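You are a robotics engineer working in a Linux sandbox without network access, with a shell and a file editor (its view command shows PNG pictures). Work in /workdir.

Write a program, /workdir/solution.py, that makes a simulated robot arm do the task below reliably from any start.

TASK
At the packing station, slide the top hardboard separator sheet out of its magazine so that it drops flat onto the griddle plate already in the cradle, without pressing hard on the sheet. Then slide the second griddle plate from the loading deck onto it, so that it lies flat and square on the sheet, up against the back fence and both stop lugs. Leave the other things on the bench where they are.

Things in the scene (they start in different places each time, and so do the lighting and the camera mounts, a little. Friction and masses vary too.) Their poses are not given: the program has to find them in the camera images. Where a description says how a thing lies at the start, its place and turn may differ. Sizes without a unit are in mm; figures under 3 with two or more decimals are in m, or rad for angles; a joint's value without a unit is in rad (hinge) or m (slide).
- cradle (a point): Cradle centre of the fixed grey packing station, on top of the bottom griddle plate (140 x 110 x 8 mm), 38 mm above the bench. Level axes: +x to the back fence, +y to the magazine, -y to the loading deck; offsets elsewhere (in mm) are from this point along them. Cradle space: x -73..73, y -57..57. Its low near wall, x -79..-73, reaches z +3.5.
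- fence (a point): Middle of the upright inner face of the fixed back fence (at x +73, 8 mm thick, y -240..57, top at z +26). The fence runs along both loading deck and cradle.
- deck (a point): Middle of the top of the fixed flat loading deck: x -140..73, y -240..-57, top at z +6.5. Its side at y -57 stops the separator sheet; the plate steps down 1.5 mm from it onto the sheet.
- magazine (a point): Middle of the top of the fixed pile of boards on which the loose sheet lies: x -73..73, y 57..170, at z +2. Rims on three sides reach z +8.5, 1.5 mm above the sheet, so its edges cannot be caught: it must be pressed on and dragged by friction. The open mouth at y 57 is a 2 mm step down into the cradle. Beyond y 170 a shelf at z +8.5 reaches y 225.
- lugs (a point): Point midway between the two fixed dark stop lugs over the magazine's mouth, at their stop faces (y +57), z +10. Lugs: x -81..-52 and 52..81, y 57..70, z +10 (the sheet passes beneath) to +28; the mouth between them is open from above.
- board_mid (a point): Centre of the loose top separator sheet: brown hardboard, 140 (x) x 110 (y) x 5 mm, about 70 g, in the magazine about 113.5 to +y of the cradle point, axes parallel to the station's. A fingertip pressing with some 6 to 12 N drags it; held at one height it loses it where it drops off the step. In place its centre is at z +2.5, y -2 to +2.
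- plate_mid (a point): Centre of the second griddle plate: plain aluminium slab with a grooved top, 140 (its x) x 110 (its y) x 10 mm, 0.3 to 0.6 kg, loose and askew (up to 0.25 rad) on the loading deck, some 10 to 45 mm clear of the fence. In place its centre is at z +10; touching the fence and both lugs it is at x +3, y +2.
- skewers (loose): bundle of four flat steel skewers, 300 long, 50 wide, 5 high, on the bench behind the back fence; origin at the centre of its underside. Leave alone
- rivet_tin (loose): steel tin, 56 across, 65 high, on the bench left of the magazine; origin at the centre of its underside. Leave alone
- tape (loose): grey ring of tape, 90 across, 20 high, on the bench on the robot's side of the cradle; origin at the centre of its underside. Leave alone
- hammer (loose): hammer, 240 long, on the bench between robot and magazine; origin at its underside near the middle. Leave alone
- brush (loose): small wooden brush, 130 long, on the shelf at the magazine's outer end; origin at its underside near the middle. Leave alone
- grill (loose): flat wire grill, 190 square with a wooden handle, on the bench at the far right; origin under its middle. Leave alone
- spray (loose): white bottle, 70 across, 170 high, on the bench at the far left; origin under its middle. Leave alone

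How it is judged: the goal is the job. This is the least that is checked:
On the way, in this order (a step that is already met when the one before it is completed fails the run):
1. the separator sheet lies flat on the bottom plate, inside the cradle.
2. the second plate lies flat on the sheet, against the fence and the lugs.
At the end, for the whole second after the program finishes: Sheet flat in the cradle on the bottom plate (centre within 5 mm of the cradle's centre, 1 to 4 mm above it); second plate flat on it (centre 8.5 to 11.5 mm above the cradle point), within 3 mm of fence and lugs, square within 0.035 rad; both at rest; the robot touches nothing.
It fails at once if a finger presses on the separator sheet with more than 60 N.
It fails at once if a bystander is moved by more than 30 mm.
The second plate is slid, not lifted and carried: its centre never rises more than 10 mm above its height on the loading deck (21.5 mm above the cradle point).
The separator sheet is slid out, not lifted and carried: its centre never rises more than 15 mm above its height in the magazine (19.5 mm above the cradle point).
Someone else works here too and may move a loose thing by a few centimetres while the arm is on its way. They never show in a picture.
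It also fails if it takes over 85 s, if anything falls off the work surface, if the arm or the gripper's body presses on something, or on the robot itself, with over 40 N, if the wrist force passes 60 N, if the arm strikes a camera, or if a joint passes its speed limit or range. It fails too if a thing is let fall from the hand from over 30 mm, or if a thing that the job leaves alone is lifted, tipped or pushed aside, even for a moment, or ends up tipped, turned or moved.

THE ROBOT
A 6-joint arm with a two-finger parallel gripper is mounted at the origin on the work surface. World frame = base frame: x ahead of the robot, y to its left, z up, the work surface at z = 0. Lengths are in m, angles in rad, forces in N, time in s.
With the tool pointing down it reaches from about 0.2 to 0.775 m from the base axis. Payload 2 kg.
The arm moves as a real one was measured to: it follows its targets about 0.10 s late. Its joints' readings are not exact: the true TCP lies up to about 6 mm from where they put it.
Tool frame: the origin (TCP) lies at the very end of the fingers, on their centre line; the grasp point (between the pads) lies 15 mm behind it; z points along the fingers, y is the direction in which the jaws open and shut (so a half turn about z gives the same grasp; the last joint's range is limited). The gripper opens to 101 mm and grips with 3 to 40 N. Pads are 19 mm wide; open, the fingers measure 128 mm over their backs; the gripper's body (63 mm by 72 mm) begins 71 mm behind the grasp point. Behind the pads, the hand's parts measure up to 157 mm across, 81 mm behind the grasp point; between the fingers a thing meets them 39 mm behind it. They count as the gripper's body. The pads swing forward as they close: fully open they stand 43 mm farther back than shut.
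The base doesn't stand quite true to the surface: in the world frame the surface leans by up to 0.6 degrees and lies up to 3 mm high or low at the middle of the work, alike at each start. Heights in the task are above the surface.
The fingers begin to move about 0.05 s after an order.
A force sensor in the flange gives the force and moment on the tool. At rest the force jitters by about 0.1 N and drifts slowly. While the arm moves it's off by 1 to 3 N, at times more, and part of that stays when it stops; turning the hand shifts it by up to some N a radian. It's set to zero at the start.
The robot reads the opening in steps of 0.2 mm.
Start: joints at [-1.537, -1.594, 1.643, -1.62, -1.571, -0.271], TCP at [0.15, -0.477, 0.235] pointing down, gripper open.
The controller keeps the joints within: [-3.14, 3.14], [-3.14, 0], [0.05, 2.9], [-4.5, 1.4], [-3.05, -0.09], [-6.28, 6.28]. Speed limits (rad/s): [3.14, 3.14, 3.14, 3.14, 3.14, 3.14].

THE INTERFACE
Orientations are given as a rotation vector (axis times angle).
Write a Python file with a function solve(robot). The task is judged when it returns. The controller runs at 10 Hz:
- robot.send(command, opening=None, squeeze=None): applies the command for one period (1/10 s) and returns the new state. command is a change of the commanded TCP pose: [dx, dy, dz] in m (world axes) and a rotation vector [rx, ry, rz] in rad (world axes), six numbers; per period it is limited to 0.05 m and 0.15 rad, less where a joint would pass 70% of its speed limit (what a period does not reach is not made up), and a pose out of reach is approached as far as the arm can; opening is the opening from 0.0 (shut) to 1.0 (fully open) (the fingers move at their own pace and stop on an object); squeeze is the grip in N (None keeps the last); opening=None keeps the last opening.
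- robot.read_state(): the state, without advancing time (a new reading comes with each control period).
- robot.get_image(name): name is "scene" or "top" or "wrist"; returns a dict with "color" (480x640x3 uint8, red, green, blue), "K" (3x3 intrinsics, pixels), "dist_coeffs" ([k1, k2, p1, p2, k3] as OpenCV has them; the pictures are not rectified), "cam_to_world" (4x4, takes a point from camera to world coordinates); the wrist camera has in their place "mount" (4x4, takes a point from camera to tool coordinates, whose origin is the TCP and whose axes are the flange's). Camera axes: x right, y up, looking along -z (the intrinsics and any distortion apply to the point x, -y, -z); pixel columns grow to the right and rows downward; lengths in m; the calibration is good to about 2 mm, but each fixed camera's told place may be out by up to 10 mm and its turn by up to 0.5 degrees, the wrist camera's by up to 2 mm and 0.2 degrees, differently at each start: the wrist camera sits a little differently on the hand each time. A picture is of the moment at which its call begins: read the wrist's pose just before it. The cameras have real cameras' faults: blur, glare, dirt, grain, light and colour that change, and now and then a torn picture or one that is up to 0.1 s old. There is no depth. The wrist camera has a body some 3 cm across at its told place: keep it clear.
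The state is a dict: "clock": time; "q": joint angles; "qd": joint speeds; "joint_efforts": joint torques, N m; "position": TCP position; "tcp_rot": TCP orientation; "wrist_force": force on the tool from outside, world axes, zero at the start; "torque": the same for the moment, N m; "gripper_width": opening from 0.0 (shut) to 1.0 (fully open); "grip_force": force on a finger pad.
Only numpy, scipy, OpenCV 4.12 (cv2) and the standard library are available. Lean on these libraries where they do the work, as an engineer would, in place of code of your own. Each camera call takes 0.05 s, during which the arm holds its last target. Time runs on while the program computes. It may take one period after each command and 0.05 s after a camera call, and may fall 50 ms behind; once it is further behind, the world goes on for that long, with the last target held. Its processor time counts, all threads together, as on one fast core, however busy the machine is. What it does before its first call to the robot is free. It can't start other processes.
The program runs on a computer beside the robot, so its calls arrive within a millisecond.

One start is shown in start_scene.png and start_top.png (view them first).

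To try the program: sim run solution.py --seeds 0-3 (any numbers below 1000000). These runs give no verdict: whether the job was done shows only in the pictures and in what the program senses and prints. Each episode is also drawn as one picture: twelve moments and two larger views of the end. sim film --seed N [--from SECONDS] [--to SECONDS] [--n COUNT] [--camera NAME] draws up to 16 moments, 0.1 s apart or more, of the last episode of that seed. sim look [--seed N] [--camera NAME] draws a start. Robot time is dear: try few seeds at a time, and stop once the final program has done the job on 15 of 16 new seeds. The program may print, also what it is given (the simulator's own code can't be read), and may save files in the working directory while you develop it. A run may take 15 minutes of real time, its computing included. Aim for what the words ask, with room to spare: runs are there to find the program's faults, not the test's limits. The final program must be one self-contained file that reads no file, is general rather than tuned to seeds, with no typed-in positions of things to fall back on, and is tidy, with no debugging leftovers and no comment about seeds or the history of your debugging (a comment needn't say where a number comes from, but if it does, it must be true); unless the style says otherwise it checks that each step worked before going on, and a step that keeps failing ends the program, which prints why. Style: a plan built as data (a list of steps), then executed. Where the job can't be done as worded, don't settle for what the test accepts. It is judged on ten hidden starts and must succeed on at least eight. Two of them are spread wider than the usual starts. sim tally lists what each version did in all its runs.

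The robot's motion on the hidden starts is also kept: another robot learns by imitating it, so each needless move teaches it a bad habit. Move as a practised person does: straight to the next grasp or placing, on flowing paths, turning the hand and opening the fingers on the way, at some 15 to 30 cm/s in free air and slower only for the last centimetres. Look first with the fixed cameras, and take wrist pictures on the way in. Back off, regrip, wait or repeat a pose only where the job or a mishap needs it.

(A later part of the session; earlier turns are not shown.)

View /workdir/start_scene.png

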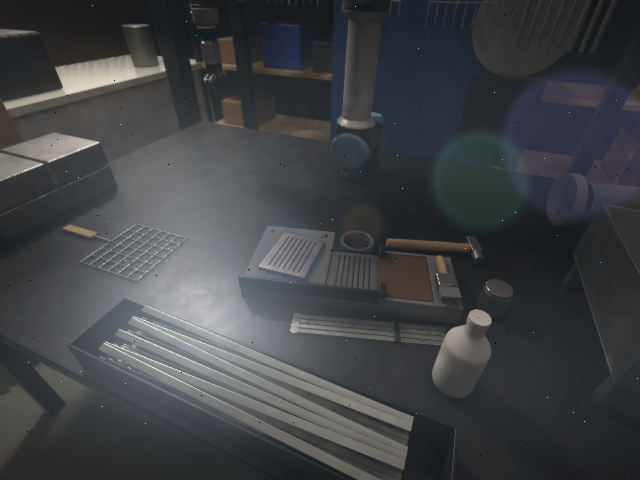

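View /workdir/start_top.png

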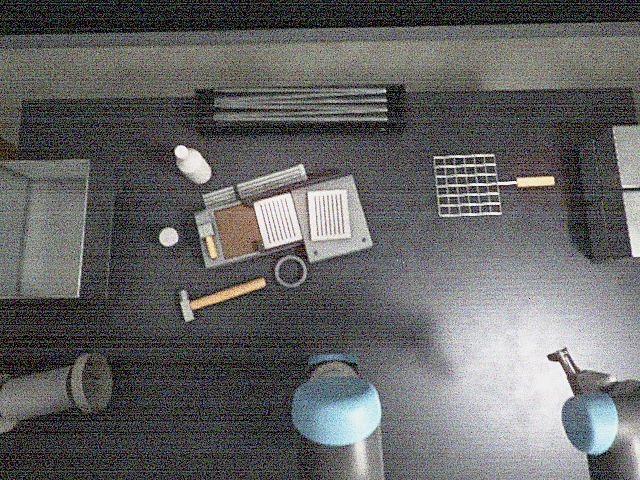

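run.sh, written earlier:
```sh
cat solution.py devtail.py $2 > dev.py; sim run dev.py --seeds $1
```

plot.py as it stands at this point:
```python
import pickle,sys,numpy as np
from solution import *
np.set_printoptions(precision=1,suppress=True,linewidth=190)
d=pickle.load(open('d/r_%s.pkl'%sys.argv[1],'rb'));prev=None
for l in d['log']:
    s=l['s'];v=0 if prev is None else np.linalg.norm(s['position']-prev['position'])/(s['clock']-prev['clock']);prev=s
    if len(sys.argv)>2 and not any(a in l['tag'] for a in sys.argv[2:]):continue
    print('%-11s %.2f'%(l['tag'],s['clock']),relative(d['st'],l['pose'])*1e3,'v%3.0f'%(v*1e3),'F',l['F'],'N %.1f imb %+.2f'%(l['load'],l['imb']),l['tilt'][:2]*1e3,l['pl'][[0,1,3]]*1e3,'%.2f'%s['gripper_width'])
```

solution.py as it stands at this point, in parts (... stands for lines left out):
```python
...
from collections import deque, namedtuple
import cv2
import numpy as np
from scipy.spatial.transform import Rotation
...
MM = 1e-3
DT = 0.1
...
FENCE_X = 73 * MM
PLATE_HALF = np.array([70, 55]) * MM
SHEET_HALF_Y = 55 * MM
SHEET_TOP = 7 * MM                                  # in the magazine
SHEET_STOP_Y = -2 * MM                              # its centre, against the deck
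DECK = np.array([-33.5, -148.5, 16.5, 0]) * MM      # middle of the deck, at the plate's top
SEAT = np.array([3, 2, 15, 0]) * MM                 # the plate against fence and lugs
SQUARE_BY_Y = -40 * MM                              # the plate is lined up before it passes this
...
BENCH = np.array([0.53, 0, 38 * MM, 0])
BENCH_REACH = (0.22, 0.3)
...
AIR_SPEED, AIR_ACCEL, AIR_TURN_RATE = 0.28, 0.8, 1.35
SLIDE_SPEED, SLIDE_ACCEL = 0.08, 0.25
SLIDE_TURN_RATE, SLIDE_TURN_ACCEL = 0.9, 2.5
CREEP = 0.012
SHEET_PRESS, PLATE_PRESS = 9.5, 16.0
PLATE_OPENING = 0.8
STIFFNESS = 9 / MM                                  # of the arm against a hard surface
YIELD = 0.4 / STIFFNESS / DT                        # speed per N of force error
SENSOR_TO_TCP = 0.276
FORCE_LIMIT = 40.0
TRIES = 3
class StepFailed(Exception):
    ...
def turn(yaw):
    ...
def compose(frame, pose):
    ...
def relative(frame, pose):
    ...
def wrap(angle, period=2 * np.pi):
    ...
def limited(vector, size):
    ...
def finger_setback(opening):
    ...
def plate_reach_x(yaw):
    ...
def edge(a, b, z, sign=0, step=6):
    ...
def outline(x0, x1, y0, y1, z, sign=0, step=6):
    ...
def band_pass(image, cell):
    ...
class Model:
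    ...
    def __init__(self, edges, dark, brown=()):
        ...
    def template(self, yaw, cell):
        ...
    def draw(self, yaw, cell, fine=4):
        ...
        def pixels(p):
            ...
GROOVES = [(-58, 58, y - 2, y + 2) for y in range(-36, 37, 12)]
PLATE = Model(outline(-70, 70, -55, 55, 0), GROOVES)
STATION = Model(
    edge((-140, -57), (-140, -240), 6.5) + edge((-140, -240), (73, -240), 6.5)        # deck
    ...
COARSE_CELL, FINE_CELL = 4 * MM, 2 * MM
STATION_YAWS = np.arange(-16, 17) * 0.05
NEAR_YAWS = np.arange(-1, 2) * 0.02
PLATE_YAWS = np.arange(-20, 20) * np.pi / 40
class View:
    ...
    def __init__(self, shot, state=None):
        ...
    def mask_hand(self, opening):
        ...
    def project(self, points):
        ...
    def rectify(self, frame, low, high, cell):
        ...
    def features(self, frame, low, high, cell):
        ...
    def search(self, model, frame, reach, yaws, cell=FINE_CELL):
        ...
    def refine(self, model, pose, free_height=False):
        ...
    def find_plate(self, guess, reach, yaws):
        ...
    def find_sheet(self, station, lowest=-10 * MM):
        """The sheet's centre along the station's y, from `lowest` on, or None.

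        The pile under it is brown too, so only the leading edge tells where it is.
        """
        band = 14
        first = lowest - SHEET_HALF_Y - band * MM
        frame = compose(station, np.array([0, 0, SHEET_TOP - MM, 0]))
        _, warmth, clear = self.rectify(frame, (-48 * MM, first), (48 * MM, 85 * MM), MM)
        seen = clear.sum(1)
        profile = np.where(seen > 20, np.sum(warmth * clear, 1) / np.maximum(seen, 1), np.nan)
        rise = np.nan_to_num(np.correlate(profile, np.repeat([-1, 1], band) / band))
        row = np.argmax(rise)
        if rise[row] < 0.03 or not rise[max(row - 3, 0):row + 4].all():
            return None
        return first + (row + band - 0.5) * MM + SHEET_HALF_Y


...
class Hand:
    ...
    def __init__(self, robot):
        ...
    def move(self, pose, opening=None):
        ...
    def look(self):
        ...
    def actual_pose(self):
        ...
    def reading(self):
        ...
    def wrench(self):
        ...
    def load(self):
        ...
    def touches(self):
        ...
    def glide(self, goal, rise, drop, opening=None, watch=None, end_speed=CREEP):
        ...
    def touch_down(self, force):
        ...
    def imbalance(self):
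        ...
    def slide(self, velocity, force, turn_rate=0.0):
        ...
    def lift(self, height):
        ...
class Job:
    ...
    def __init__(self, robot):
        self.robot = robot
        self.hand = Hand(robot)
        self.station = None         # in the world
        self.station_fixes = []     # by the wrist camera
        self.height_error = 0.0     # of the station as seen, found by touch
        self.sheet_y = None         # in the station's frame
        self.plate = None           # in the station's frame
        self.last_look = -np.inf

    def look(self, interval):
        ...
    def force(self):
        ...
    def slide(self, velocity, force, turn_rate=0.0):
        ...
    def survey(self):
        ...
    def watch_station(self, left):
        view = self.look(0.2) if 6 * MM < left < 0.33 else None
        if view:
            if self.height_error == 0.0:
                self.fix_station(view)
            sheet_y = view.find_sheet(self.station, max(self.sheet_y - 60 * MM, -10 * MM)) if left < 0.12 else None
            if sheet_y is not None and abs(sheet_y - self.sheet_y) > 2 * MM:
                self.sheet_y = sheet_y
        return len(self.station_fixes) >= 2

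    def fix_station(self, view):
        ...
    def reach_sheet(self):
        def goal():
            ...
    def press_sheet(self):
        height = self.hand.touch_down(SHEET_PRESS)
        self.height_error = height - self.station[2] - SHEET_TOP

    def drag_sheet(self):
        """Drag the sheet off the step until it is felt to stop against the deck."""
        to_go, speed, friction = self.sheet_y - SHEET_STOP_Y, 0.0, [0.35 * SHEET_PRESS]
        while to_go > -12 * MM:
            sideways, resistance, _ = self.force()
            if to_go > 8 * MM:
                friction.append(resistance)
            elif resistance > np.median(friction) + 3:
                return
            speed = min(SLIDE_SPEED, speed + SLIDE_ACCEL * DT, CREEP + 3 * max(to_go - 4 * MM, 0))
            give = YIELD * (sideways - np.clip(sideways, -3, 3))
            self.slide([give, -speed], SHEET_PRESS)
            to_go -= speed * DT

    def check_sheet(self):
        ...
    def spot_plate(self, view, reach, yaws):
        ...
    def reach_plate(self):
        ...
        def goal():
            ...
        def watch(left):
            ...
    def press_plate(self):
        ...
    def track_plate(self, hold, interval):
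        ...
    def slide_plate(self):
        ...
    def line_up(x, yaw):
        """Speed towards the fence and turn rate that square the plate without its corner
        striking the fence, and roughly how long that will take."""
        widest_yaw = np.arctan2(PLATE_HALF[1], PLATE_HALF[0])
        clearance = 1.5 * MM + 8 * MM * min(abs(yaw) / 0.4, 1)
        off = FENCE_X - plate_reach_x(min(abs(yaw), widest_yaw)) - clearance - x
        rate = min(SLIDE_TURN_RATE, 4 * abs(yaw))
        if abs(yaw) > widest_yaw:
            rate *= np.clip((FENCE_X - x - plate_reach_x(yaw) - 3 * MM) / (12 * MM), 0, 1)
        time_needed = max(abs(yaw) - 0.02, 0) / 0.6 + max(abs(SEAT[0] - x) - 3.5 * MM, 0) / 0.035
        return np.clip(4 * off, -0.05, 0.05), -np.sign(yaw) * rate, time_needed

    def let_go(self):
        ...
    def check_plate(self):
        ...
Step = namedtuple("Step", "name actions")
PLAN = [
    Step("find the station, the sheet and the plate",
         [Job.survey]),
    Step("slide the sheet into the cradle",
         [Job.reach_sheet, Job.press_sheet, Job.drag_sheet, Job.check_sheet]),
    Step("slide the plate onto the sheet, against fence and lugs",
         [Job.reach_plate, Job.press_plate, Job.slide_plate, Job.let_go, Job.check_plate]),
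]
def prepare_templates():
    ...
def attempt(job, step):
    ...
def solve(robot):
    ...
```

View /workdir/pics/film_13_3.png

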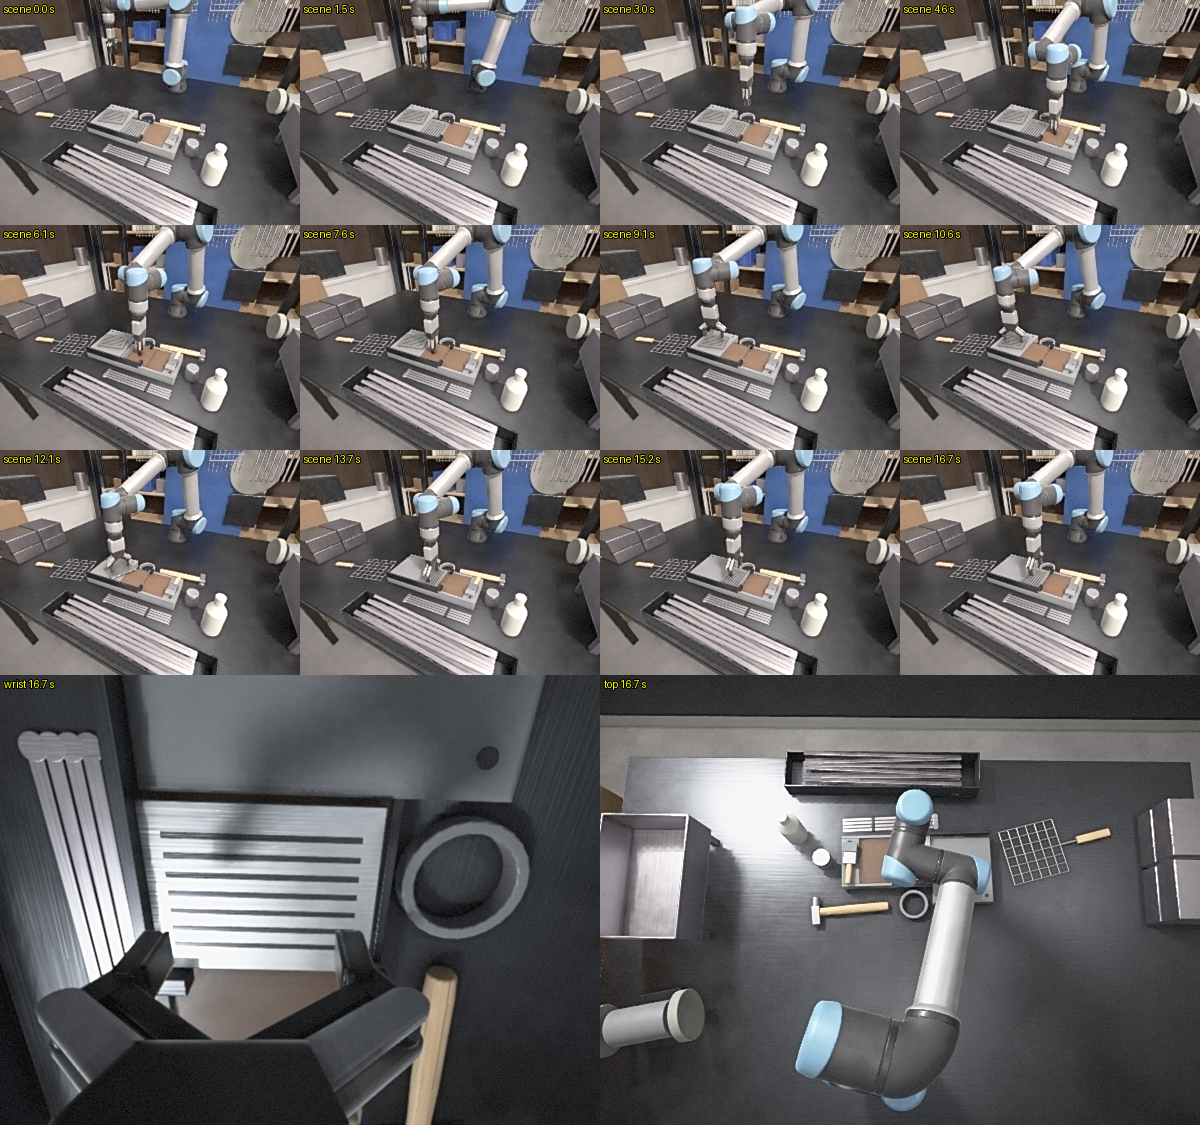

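```bash
cd /workdir; python3 - <<'E'
s=open('solution.py').read()
def rep(a,b):
    global s
    assert s.count(a)==1,a
    s=s.replace(a,b)
rep("np.array([0, 0, SHEET_TOP - MM, 0])","np.array([0, 0, 2 * MM, 0])")
rep("while to_go > -12 * MM","while to_go > -15 * MM")
rep("plate_reach_x(yaw) - 3 * MM) / (12 * MM)","plate_reach_x(yaw) - 3 * MM) / (6 * MM)")
rep("if 6 * MM < left < 0.33 else","if 6 * MM < left < 0.27 else")
rep("if self.height_error == 0.0:","if not self.sheet_touched:")
rep("        self.plate = None  ","        self.sheet_touched = False\n        self.plate = None  ")
rep("        self.height_error = height - self.station[2] - SHEET_TOP\n","        if not self.sheet_touched:\n            self.height_error = height - self.station[2] - SHEET_TOP\n        self.sheet_touched = True\n")
open('solution.py','w').write(s)
E
sh run.sh 4-11
```

```text
seed 4: ran (14.51 s, 0.31 s of it while the program computed)
  peaks (forces smoothed over 0.04 s; joint_speed as a share of its limit): {'wrist_N': 21.42, 'joint_speed': 0.32}
  printed:
    survey       t=0.4 st [ 585.4   -9.8   38.  -220.5] sheet 112.5 fixes 0 pl [ -39.8 -134.5   16.5  246.6]
    reach_sheet  t=4.2 st [ 600.5   -9.3   38.  -211.3] sheet 110.0 fixes 6
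    press_sheet  t=4.7 herr 2.7 n 5 load 0.0..12.0 endF [-0.7  0.1  8.2] tilt [0. 0.]
    drag_sheet   t=7.4 n 27 load 1.3..10.2 endF [-0.2  9.   9.1] tilt [0. 0.]
    check_sheet  t=7.4 sheet -1.5
    reach_plate  t=9.0 pl [ -41.3 -137.4   16.5  242.3]
    press_plate  t=9.6 n 6 load 0.0..21.3 endF [-3.   0.6 15.7] tilt [-0.   0.1]
    slide_plate  t=12.6 pl [ 1.7  5.3 15.   0. ] n 27 load 8.3..17.3 endF [ -5.1 -12.5  16.2] tilt [ 0.  -1.2]
    let_go       t=13.1
    check_plate  t=13.2 pl [ 3.2  1.4 15.  -0.1]
    Done: the sheet and the plate are in the cradle.
    file 0.3021
seed 5: ran (16.08 s, 0.38 s of it while the program computed)
  peaks (forces smoothed over 0.04 s; joint_speed as a share of its limit): {'wrist_N': 20.94, 'joint_speed': 0.5}
  printed:
    survey       t=0.4 st [ 528.5    7.7   38.  -115.8] sheet 113.5 fixes 0 pl [ -27.8 -143.3   16.5 1507.5]
    reach_sheet  t=4.2 st [ 533.8    9.    39.1 -113.9] sheet 111.0 fixes 6
    press_sheet  t=4.8 herr 1.6 n 6 load 0.0..14.9 endF [ 0.1 -0.   8.2] tilt [0. 0.]
    drag_sheet   t=7.4 n 26 load 0.0..10.9 endF [-0.4  9.8 10.2] tilt [0. 0.]
    check_sheet  t=7.5 sheet -1.5
    reach_plate  t=9.6 pl [ -27.  -145.4   16.5 1504.6]
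    press_plate  t=10.3 n 7 load 0.0..16.5 endF [-2.8  1.5 15.4] tilt [-3.3  0.6]
    slide_plate  t=14.1 pl [ 2.9  3.9 15.   0. ] n 35 load 9.0..17.9 endF [-5.7 -8.1 17.3] tilt [-1.9 -0.8]
    let_go       t=14.6
    check_plate  t=14.8 pl [ 3.7  1.3 15.   1.1]
    Done: the sheet and the plate are in the cradle.
    file 0.2918
seed 6: ran (16.92 s, 0.17 s of it while the program computed)
  peaks (forces smoothed over 0.04 s; joint_speed as a share of its limit): {'wrist_N': 25.65, 'joint_speed': 0.51}
  printed:
    survey       t=0.2 st [465.5  91.3  38.  -60.1] sheet 111.5 fixes 0 pl [   0.4 -153.8   16.5 1424.2]
    reach_sheet  t=4.3 st [472.6  95.4  40.8 -61.8] sheet 111.0 fixes 7
    press_sheet  t=5.3 herr -0.3 n 10 load 0.0..20.4 endF [0.1 0.2 8.1] tilt [0. 0.]
    drag_sheet   t=8.0 n 27 load 0.0..10.3 endF [0.4 9.  9.3] tilt [0. 0.]
    check_sheet  t=8.0 sheet -1.5
    reach_plate  t=10.1 pl [  -3.4 -155.6   16.5 1417.5]
    press_plate  t=10.9 n 8 load 0.0..25.0 endF [ 0.4 -1.  14. ] tilt [-3.   0.7]
    slide_plate  t=15.0 pl [ 2.6  4.5 15.   0. ] n 37 load 2.8..21.0 endF [-10.3 -12.   20.9] tilt [-0.9  0.6]
    let_go       t=15.5
    check_plate  t=15.6 pl [ 2.8  1.6 15.  -4.2]
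    Done: the sheet and the plate are in the cradle.
    file 0.2817
seed 7: ran (16.79 s, 0.24 s of it while the program computed)
  peaks (forces smoothed over 0.04 s; joint_speed as a share of its limit): {'wrist_N': 23.17, 'joint_speed': 0.5}
  printed:
    survey       t=0.3 st [572.   -1.2  38.   71.7] sheet 112.5 fixes 0 pl [  -63.   -156.4    16.5 -1571.2]
    reach_sheet  t=4.1 st [576.5   2.5  40.   72. ] sheet 110.0 fixes 6
    press_sheet  t=4.8 herr 0.6 n 7 load 0.0..16.1 endF [-0.7  0.2  8.3] tilt [0. 0.]
    drag_sheet   t=7.5 n 27 load 0.0..11.7 endF [-0.9  8.4 11.4] tilt [0. 0.]
    check_sheet  t=7.5 sheet -1.5
    reach_plate  t=9.7 pl [ -67.1 -157.8   16.5 1562.9]
    press_plate  t=10.5 n 8 load 0.0..16.2 endF [-3.   2.2 15.8] tilt [-4.1 -0.3]
    slide_plate  t=14.8 pl [ 1.6  6.1 15.   0.1] n 39 load 8.8..16.6 endF [ -7.1 -16.4  15.3] tilt [-1.7  0.3]
    let_go       t=15.3
    check_plate  t=15.5 pl [ 2.2  1.7 15.  -4.4]
    Done: the sheet and the plate are in the cradle.
    file 0.2710
seed 8: ran (15.35 s, 0.35 s of it while the program computed)
  peaks (forces smoothed over 0.04 s; joint_speed as a share of its limit): {'wrist_N': 24.98, 'joint_speed': 0.27}
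  printed:
    survey       t=0.4 st [557.3 122.9  38.  142.8] sheet 112.5 fixes 0 pl [ -36.1 -158.7   16.5 -155.9]
    reach_sheet  t=4.5 st [560.8 132.   39.3 142.8] sheet 112.5 fixes 7
    press_sheet  t=5.2 herr 1.2 n 6 load 0.0..10.8 endF [-2.1 -0.4  9.1] tilt [0. 0.]
    drag_sheet   t=7.7 n 25 load 0.0..10.6 endF [-0.7  9.7 10.4] tilt [0. 0.]
    check_sheet  t=7.7 sheet -1.5
    reach_plate  t=9.3 pl [ -34.4 -160.1   16.5 -154.8]
    press_plate  t=9.9 n 6 load 0.0..19.3 endF [-3.8  1.1 16.8] tilt [0. 0.]
    slide_plate  t=13.4 pl [ 2.4  5.7 15.  -0. ] n 32 load 8.0..18.1 endF [ -8.8 -15.8  17.4] tilt [-0.2  1. ]
    let_go       t=13.9
    check_plate  t=14.1 pl [ 3.3  1.8 15.  -3.1]
    Done: the sheet and the plate are in the cradle.
    file 0.2882
seed 9: ran (16.76 s, 0.71 s of it while the program computed)
  peaks (forces smoothed over 0.04 s; joint_speed as a share of its limit): {'wrist_N': 22.51, 'joint_speed': 0.37}
  printed:
    survey       t=0.9 st [606.9  24.   38.  135.6] sheet 110.5 fixes 0 pl [  -12.4  -151.8    16.5 -1464.3]
    reach_sheet  t=4.8 st [625.9  24.9  39.5 137.3] sheet 113.0 fixes 7
    press_sheet  t=5.4 herr 1.2 n 6 load 0.0..9.9 endF [-1.7 -0.1  8.4] tilt [0. 0.]
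    drag_sheet   t=7.8 n 24 load 0.0..11.0 endF [-1.5  7.6 10.4] tilt [0. 0.]
    check_sheet  t=7.9 sheet -1.5
    reach_plate  t=10.0 pl [  -23.7  -155.     16.5 -1473.9]
    press_plate  t=10.8 n 8 load 0.0..15.3 endF [-2.5  1.7 15.4] tilt [-2.8 -0.7]
    slide_plate  t=14.8 pl [ 3.   4.4 15.  -0.1] n 37 load 3.0..18.4 endF [ -9.1 -12.2  17.4] tilt [-1.1  0.9]
    let_go       t=15.3
    check_plate  t=15.5 pl [ 3.1  1.1 15.  -2.9]
    Done: the sheet and the plate are in the cradle.
    file 0.3052
seed 10: ran (14.76 s, 0.11 s of it while the program computed)
  peaks (forces smoothed over 0.04 s; joint_speed as a share of its limit): {'wrist_N': 25.78, 'joint_speed': 0.31}
  printed:
    survey       t=0.2 st [ 517.8  -16.9   38.  -181.8] sheet 112.5 fixes 0 pl [ -45.8 -156.2   16.5 -111.7]
    reach_sheet  t=3.9 st [ 528.5  -16.4   38.8 -177.9] sheet 112.5 fixes 6
    press_sheet  t=4.5 herr 2.0 n 6 load 0.0..18.8 endF [0.5 0.2 7.3] tilt [0. 0.]
    drag_sheet   t=7.1 n 26 load 0.0..10.9 endF [-0.3 10.2 10.3] tilt [0. 0.]
    check_sheet  t=7.1 sheet -1.5
    reach_plate  t=8.8 pl [ -45.7 -158.4   16.5 -111.9]
    press_plate  t=9.3 n 5 load 0.0..17.5 endF [-4.6  1.6 17.3] tilt [-0.2 -0.7]
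    slide_plate  t=12.8 pl [ 2.5  5.9 15.   0. ] n 32 load 6.9..19.5 endF [-10.1 -13.9  19.6] tilt [-0.2 -0. ]
    let_go       t=13.3
    check_plate  t=13.5 pl [ 3.3  1.9 15.   0.7]
    Done: the sheet and the plate are in the cradle.
    file 0.2845
seed 11: ran (14.82 s, 0.17 s of it while the program computed)
  peaks (forces smoothed over 0.04 s; joint_speed as a share of its limit): {'wrist_N': 21.96, 'joint_speed': 0.33}
  printed:
    survey       t=0.2 st [ 492.5   11.6   38.  -241.4] sheet 112.5 fixes 0 pl [ -28.6 -153.7   16.5 -107.9]
    reach_sheet  t=3.9 st [ 506.7   18.3   39.2 -242.7] sheet 110.0 fixes 6
    press_sheet  t=4.5 herr 1.6 n 6 load 0.0..14.6 endF [0.4 0.3 8. ] tilt [0. 0.]
    drag_sheet   t=7.3 n 28 load 0.0..10.4 endF [0.1 9.1 8.7] tilt [0. 0.]
    check_sheet  t=7.4 sheet -3.5
    reach_plate  t=9.0 pl [ -30.  -155.2   16.5 -106. ]
    press_plate  t=9.6 n 6 load 0.0..17.6 endF [-2.5  1.7 17.4] tilt [-0.6 -1.7]
    slide_plate  t=12.9 pl [ 3.8  4.  15.   0. ] n 30 load 7.9..19.5 endF [ -7.2 -11.5  16.9] tilt [-0.2 -0.2]
    let_go       t=13.4
    check_plate  t=13.5 pl [ 4.4  0.3 15.   2.2]
    Done: the sheet and the plate are in the cradle.
    file 0.2991
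seed 4 drawn, picture: /workdir/pics/film_21_4.png
seed 5 drawn, picture: /workdir/pics/film_21_5.png
seed 6 drawn, picture: /workdir/pics/film_21_6.png
seed 7 drawn, picture: /workdir/pics/film_21_7.png
seed 8 drawn, picture: /workdir/pics/film_21_8.png
seed 9 drawn, picture: /workdir/pics/film_21_9.png
seed 10 drawn, picture: /workdir/pics/film_21_10.png
seed 11 drawn, picture: /workdir/pics/film_21_11.png
8 run
```

```bash
cd /workdir; python3 plot.py 0.2817 press; cat > t4.py <<'E'
import pickle,glob,sys
from solution import *
np.set_printoptions(precision=1,suppress=True,linewidth=200)
def rise(view,station,lowest):
    band=14;first=lowest-SHEET_HALF_Y-band*MM
    _,w,c=view.rectify(compose(station,np.array([0,0,.002,0])),(-.048,first),(.048,.085),MM);seen=c.sum(1)
    p=np.where(seen>20,np.sum(w*c,1)/np.maximum(seen,1),np.nan);r=np.nan_to_num(np.correlate(p,np.repeat([-1,1],band)/band));k=r.argmax()
    return '%.0f@%.3f'%((first+(k+band-.5)*MM+.055)*1e3,r[k])
ends=[]
for f in (['d/r_%s.pkl'%a for a in sys.argv[1:]] or sorted(glob.glob('d/r_*'))):
    d=pickle.load(open(f,'rb'));print(f);o={}
    for sh in d['shots']:
        if sh['n']!='wrist':
            v=View(sh['im']);st,s0=v.search(STATION,BENCH,BENCH_REACH,STATION_YAWS,COARSE_CELL);st,sc=v.search(STATION,st,(.008,.008),NEAR_YAWS);st,k=v.refine(STATION,st)
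            p,s2=v.search(PLATE,compose(st,DECK),(.065,.065),PLATE_YAWS);p,k2=v.refine(PLATE,p)
            m='%s %.2f %d pl %.2f %d %s'%(sh['n'],sc,k,s2,k2,rise(v,st,-.01))
        else:
            v=View(sh['im'],sh['s'])
            if sh['tag']=='reach_sheet':
                p,sc=v.search(STATION,sh['st'],(.03,.03),[0.]);p,k=v.refine(STATION,p,True);m='%.2f/%d%s%s'%(sc,k,relative(d['st'],p)*1e3,rise(v,sh['st'],.05))
            elif sh['tag']=='check_sheet': m=rise(v,sh['st'],-.01)
            else:
                p,sc=v.search(PLATE,compose(sh['st'],sh['pl']),(.03,.03),PLATE_YAWS[16:25]);p,k=v.refine(PLATE,p);m='%.2f/%d'%(sc,k)
                if sh['tag']=='check_plate': m+=str(relative(d['st'],p)[[0,1,3]]*1e3)
        o.setdefault(sh['tag'],[]).append(m)
    for k in o:print('  ',k,' | '.join(o[k]))
    ends.append(d['shots'][-1]['im']['color'][60:380,90:510])
while len(ends)%4:ends.append(0*ends[0])
cv2.imwrite('a.png',np.vstack([np.hstack(ends[k:k+4]) for k in range(0,len(ends),4)])[...,::-1])
E
python3 t4.py
```

View /workdir/a.png

```text
press_sheet 4.37 [  0.  111.   12.   -0.1] v  8 F [ 1.1 -0.5  0.2] N 0.0 imb +0.00 [0. 0.] [   0.4 -153.8 1424.2] -0.00
press_sheet 4.47 [  0.  111.   10.8  -0.1] v 11 F [ 1.1 -1.   0.4] N 0.0 imb +0.00 [0. 0.] [   0.4 -153.8 1424.2] -0.00
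press_sheet 4.57 [  0.  111.    9.6  -0.1] v 12 F [ 1.1 -0.8  0.5] N 0.0 imb +0.00 [0. 0.] [   0.4 -153.8 1424.2] -0.00
press_sheet 4.67 [  0.  111.    8.4  -0.1] v 12 F [ 0.8 -1.1  0.6] N 0.0 imb +0.00 [0. 0.] [   0.4 -153.8 1424.2] -0.00
press_sheet 4.77 [  0.  111.    7.2  -0.1] v 12 F [ 1.  -1.2  0.4] N 0.0 imb +0.00 [0. 0.] [   0.4 -153.8 1424.2] -0.00
press_sheet 4.87 [  0.  111.    6.   -0.1] v  8 F [-3.  -1.5 20.8] N 20.4 imb +0.00 [0. 0.] [   0.4 -153.8 1424.2] 0.00
press_sheet 4.97 [  0.  111.    4.8  -0.1] v  4 F [-3.2 -0.2 19. ] N 19.1 imb +0.00 [0. 0.] [   0.4 -153.8 1424.2] 0.00
press_sheet 5.07 [  0.  111.    5.8  -0.1] v  2 F [1.2 0.8 7. ] N 7.1 imb +0.00 [0. 0.] [   0.4 -153.8 1424.2] 0.00
press_sheet 5.17 [  0.  111.    6.3  -0.1] v  2 F [1.  0.8 5.8] N 6.3 imb +0.00 [0. 0.] [   0.4 -153.8 1424.2] 0.00
press_sheet 5.27 [  0.  111.    6.1  -0.1] v  0 F [0.1 0.2 8.1] N 8.4 imb +0.00 [0. 0.] [   0.4 -153.8 1424.2] 0.00
press_plate 10.22 [  -3.4 -155.6   -1.3 1417.5] v  6 F [-4.7 -1.3  0.6] N 0.0 imb -1.00 [0. 0.] [  -3.4 -155.6 1417.5] 0.80
press_plate 10.32 [  -3.4 -155.6   -2.5 1417.5] v 11 F [-5.2 -1.6  0.3] N 0.0 imb -1.00 [0. 0.] [  -3.4 -155.6 1417.5] 0.80
press_plate 10.42 [  -3.4 -155.6   -3.7 1417.5] v 12 F [-5.4 -1.6  0.3] N 0.1 imb -1.00 [0. 0.] [  -3.4 -155.6 1417.5] 0.80
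press_plate 10.52 [  -3.4 -155.6   -4.9 1417.5] v  8 F [-8.6  1.5 20.8] N 20.6 imb +0.44 [0. 0.] [  -3.4 -155.6 1417.5] 0.80
press_plate 10.62 [  -3.4 -155.6   -6.1 1417.5] v  6 F [-4.   2.2 24.8] N 25.0 imb +0.77 [0. 0.] [  -3.4 -155.6 1417.5] 0.80
press_plate 10.72 [  -3.4 -155.6   -5.8 1417.5] v  1 F [-0.8  1.1 16.8] N 16.9 imb +0.90 [-0.9  0.2] [  -3.4 -155.6 1417.5] 0.80
press_plate 10.82 [  -3.4 -155.6   -5.4 1417.5] v  1 F [ 1.6 -0.  11.9] N 12.0 imb +0.92 [-2.   0.4] [  -3.4 -155.6 1417.5] 0.80
press_plate 10.92 [  -3.4 -155.6   -5.3 1417.5] v  0 F [ 0.4 -1.  14. ] N 14.2 imb +0.01 [-3.   0.7] [  -3.4 -155.6 1417.5] 0.80
d/r_0.2710.pkl
   survey top 0.90 240 pl 1.07 147 113@0.102
   reach_sheet 0.52/231[ 0.2 -2.3  1.9 -1.6]116@0.069 | 0.47/238[ 0.2 -1.5  1.6  0. ]112@0.065 | 0.48/227[ 0.3 -0.7  1.2 -0.2]112@0.074 | 0.51/227[ 0.2 -0.   0.5  0.9]112@0.073 | 0.46/192[0. 0. 0. 0.]112@0.092 | 0.41/155[-0.5 -0.5 -0.4 -2.7]110@0.097
   check_sheet -2@0.113
   reach_plate 0.99/182 | 0.95/186 | 0.94/190 | 0.82/177
   slide_plate 0.68/138 | 0.64/137 | 0.64/134 | 0.64/135 | 0.67/136 | 0.69/131 | 0.67/135 | 0.67/129
   check_plate 0.96/198[ 2.2  1.7 -4.6] | 0.97/203[ 2.3  1.7 -4.4] | 0.98/203[ 2.2  1.7 -4. ]
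d/r_0.2817.pkl
   survey top 0.93 264 pl 1.12 157 112@0.121
   reach_sheet 0.36/175[ 1.3 -1.3  1.4 -4.9]50@0.001 | 0.39/189[ 1.3 -0.4  0.6 -6.1]68@0.002 | 0.46/227[ 1.2  0.3  0.1 -6.2]112@0.095 | 0.49/232[ 1.1  0.7  0.1 -4. ]114@0.074 | 0.41/138[  1.3 -10.9  -2.   -8.6]116@0.061 | 0.44/161[-0.   0.5  0.   1.2]112@0.091 | 0.40/147[-0.2 -0.   0.4  0. ]112@0.091
   check_sheet -2@0.099
   reach_plate 1.00/176 | 1.08/191 | 1.03/182 | 0.84/164
   slide_plate 0.66/132 | 0.65/135 | 0.64/132 | 0.65/138 | 0.68/138 | 0.67/138 | 0.64/138
   check_plate 0.92/189[ 2.8  1.6 -4.1] | 0.97/200[ 2.8  1.6 -4.2] | 0.98/199[ 2.9  1.6 -4.3]
d/r_0.2845.pkl
   survey top 0.99 282 pl 1.11 220 113@0.114
   reach_sheet 0.46/197[ 0.8 -1.7  1.4  1.6]82@0.001 | 0.44/209[ 0.7 -1.   0.8  2.3]100@0.028 | 0.45/223[ 0.6 -0.4  0.4  1.4]112@0.133 | 0.51/230[0.3 0.1 0.  0. ]112@0.130 | 0.47/194[-0.   0.3 -0.1  0.5]112@0.131 | 0.40/154[-0.7 -0.4  0.2 -0.9]110@0.137
   check_sheet -2@0.139
   reach_plate 0.55/59 | 0.83/96 | 1.10/181 | 0.95/177
   slide_plate 0.70/129 | 0.70/129 | 0.70/140 | 0.70/140 | 0.69/136 | 0.69/130
   check_plate 0.97/199[3.3 1.9 0.9] | 0.97/202[3.3 1.9 0.7] | 0.98/206[3.2 1.9 0.4]
d/r_0.2882.pkl
   survey top 1.01 275 pl 1.20 168 113@0.116
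   reach_sheet 0.51/208[ 0.9 -3.2  3.2 -9.9]118@0.104 | 0.50/233[ 1.4 -1.6  1.5 -5.6]112@0.113 | 0.50/228[ 1.  -0.6  0.8 -4.2]112@0.119 | 0.50/240[ 0.9  0.2 -0.4 -2.1]112@0.104 | 0.46/194[ 0.4  0.3 -0.   1.6]112@0.112 | 0.41/161[0. 0. 0. 0.]112@0.111 | 0.38/147[-0.3 -0.3  0.2 -1.1]110@0.116
   check_sheet -2@0.136
   reach_plate 0.55/76 | 0.67/116 | 1.04/168 | 0.89/176
   slide_plate 0.70/139 | 0.69/139 | 0.70/139 | 0.70/139 | 0.69/139 | 0.69/128
   check_plate 0.98/202[ 3.3  1.8 -3. ] | 0.99/204[ 3.3  1.8 -3.4] | 0.99/205[ 3.3  1.8 -3.1]
d/r_0.2914.pkl
   survey top 1.02 281 pl 1.18 195 113@0.087
   reach_sheet 0.52/219[ 1.5 -1.4  2.6  1.9]118@0.094 | 0.45/206[ 1.5 -1.2  3.1  2.3]112@0.099 | 0.44/195[ 2.1 -0.5  2.8 -3.1]110@0.102 | 0.43/195[  2.5   0.4   1.9 -10.5]112@0.105 | 0.45/207[0.9 1.2 0.6 0.6]112@0.102 | 0.44/145[0.6 0.4 0.  0.9]112@0.105 | 0.42/122[ 0.  -0.  -0.1 -0.2]112@0.096 | 0.37/140[-0.1 -0.   0.   0. ]112@0.095
   check_sheet -2@0.102
   reach_plate 0.33/50 | 0.51/102 | 0.98/133 | 0.80/110
   slide_plate 0.63/110 | 0.61/110 | 0.62/107 | 0.62/107 | 0.62/119
   check_plate 0.91/137[4.2 1.2 9.6] | 0.92/138[4.1 1.2 9.9] | 0.93/136[ 4.1  1.2 10.7]
d/r_0.2918.pkl
   survey top 0.99 265 pl 1.11 208 114@0.075
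   reach_sheet 0.46/207[ 2.5 -1.9  0.2  2.1]98@0.009 | 0.45/205[ 1.8 -1.1 -0.3  3.6]108@0.108 | 0.47/227[ 1.2 -0.6  0.   3.2]112@0.131 | 0.52/236[0.4 0.  0.  0. ]112@0.125 | 0.48/186[-0.   0.   0.1  1. ]110@0.135 | 0.42/162[-0.5 -0.3 -0.1 -0.9]112@0.129
   check_sheet -2@0.138
   reach_plate 1.12/206 | 1.12/204 | 1.03/192 | 0.84/165
   slide_plate 0.68/139 | 0.68/139 | 0.64/138 | 0.62/135 | 0.67/139 | 0.70/140 | 0.68/134
   check_plate 0.92/200[3.7 1.3 0.7] | 0.96/204[3.6 1.3 1.1] | 0.97/205[3.7 1.3 1.1]
d/r_0.2991.pkl
   survey top 0.88 232 pl 0.61 169 113@0.048
   reach_sheet 0.38/178[ 1.6 -2.4  1.6  4.8]53@0.001 | 0.41/185[ 1.3 -1.1  1.2  5.5]92@0.003 | 0.45/234[ 1.2  0.  -0.4  1.1]110@0.124 | 0.51/244[0.5 0.4 0.  1.5]112@0.116 | 0.46/166[ 0.   0.  -0.2  0. ]110@0.123 | 0.40/152[-0.3 -0.5  0.  -2.1]110@0.127
   check_sheet -3@0.147
   reach_plate 0.47/54 | 0.74/122 | 1.05/155 | 0.87/175
   slide_plate 0.68/139 | 0.67/139 | 0.70/139 | 0.69/139 | 0.68/139 | 0.70/128
   check_plate 0.98/204[4.4 0.3 2.2] | 1.00/204[4.4 0.3 2.2] | 0.99/206[4.4 0.4 2.9]
d/r_0.3021.pkl
   survey top 1.01 249 pl 1.18 204 113@0.099
   reach_sheet 0.48/220[ 1.7 -1.5  1.4 -3. ]100@0.008 | 0.48/207[ 0.9 -0.7  0.7  0.6]110@0.122 | 0.50/224[ 1.   0.1 -0.5 -0.5]112@0.117 | 0.53/242[ 0.6  0.4 -0.9 -0.8]112@0.114 | 0.48/174[0.  0.  0.  1.7]110@0.121 | 0.40/160[-0.4 -0.5  0.   0. ]110@0.119
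   check_sheet -2@0.145
   reach_plate 0.57/88 | 0.88/121 | 1.08/182 | 0.92/186
   slide_plate 0.70/137 | 0.70/139 | 0.70/141 | 0.69/141 | 0.67/130
   check_plate 0.98/204[ 3.2  1.4 -0.5] | 0.99/205[3.1 1.4 0.1] | 1.00/207[ 3.2  1.4 -0.1]
d/r_0.3052.pkl
   survey top 0.82 216 pl 0.42 50 112@0.078 | top 0.82 211 pl 0.42 53 112@0.078 | scene 0.89 246 pl 0.80 167 111@0.120
   reach_sheet 0.58/213[ 1.9 -1.3 -1.  -1.3]110@0.073 | 0.58/216[ 1.3 -0.8 -0.9 -1.4]114@0.082 | 0.54/211[ 1.2 -0.2 -1.2 -3.3]114@0.082 | 0.54/238[ 0.8  0.2 -1.2 -3.6]114@0.082 | 0.48/193[ 0.5  0.5 -0.1  1.5]114@0.077 | 0.42/155[0. 0. 0. 0.]114@0.072 | 0.39/151[-0.3 -0.2  0.2 -1.8]112@0.073
   check_sheet -2@0.094
   reach_plate 0.87/170 | 1.15/189 | 1.07/203 | 0.88/173
   slide_plate 0.68/137 | 0.66/136 | 0.67/138 | 0.68/133 | 0.66/133 | 0.68/135 | 0.68/133
   check_plate 0.90/191[ 3.1  1.  -2.8] | 0.94/195[ 3.1  1.1 -2.9] | 0.94/197[ 3.1  1.1 -3.2]
d/r_0.3161.pkl
   survey top 0.98 276 pl 1.08 186 114@0.093
   reach_sheet 0.45/156[ 2.4 -2.5  0.7  7. ]120@0.018 | 0.49/200[ 2.3 -1.2  0.5  5.1]112@0.016 | 0.50/216[ 1.7 -1.2  1.5  7.9]112@0.027 | 0.52/229[ 1.5 -0.5  1.1  7.9]112@0.048 | 0.50/245[0.9 0.3 0.2 3. ]112@0.074 | 0.48/211[0.6 0.3 0.3 3. ]112@0.092 | 0.44/161[ 0.  0. -0.  0.]110@0.100 | 0.39/157[-0.2 -0.2  0.  -0.8]112@0.104
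   check_sheet -2@0.112
   reach_plate 0.99/196 | 1.17/206 | 0.98/200 | 0.82/171
   slide_plate 0.67/137 | 0.63/142 | 0.66/141 | 0.65/136 | 0.65/133 | 0.68/136 | 0.67/131
   check_plate 0.93/199[3.6 1.7 5.3] | 0.94/201[3.6 1.7 5. ] | 0.94/201[3.6 1.7 5.2]
```

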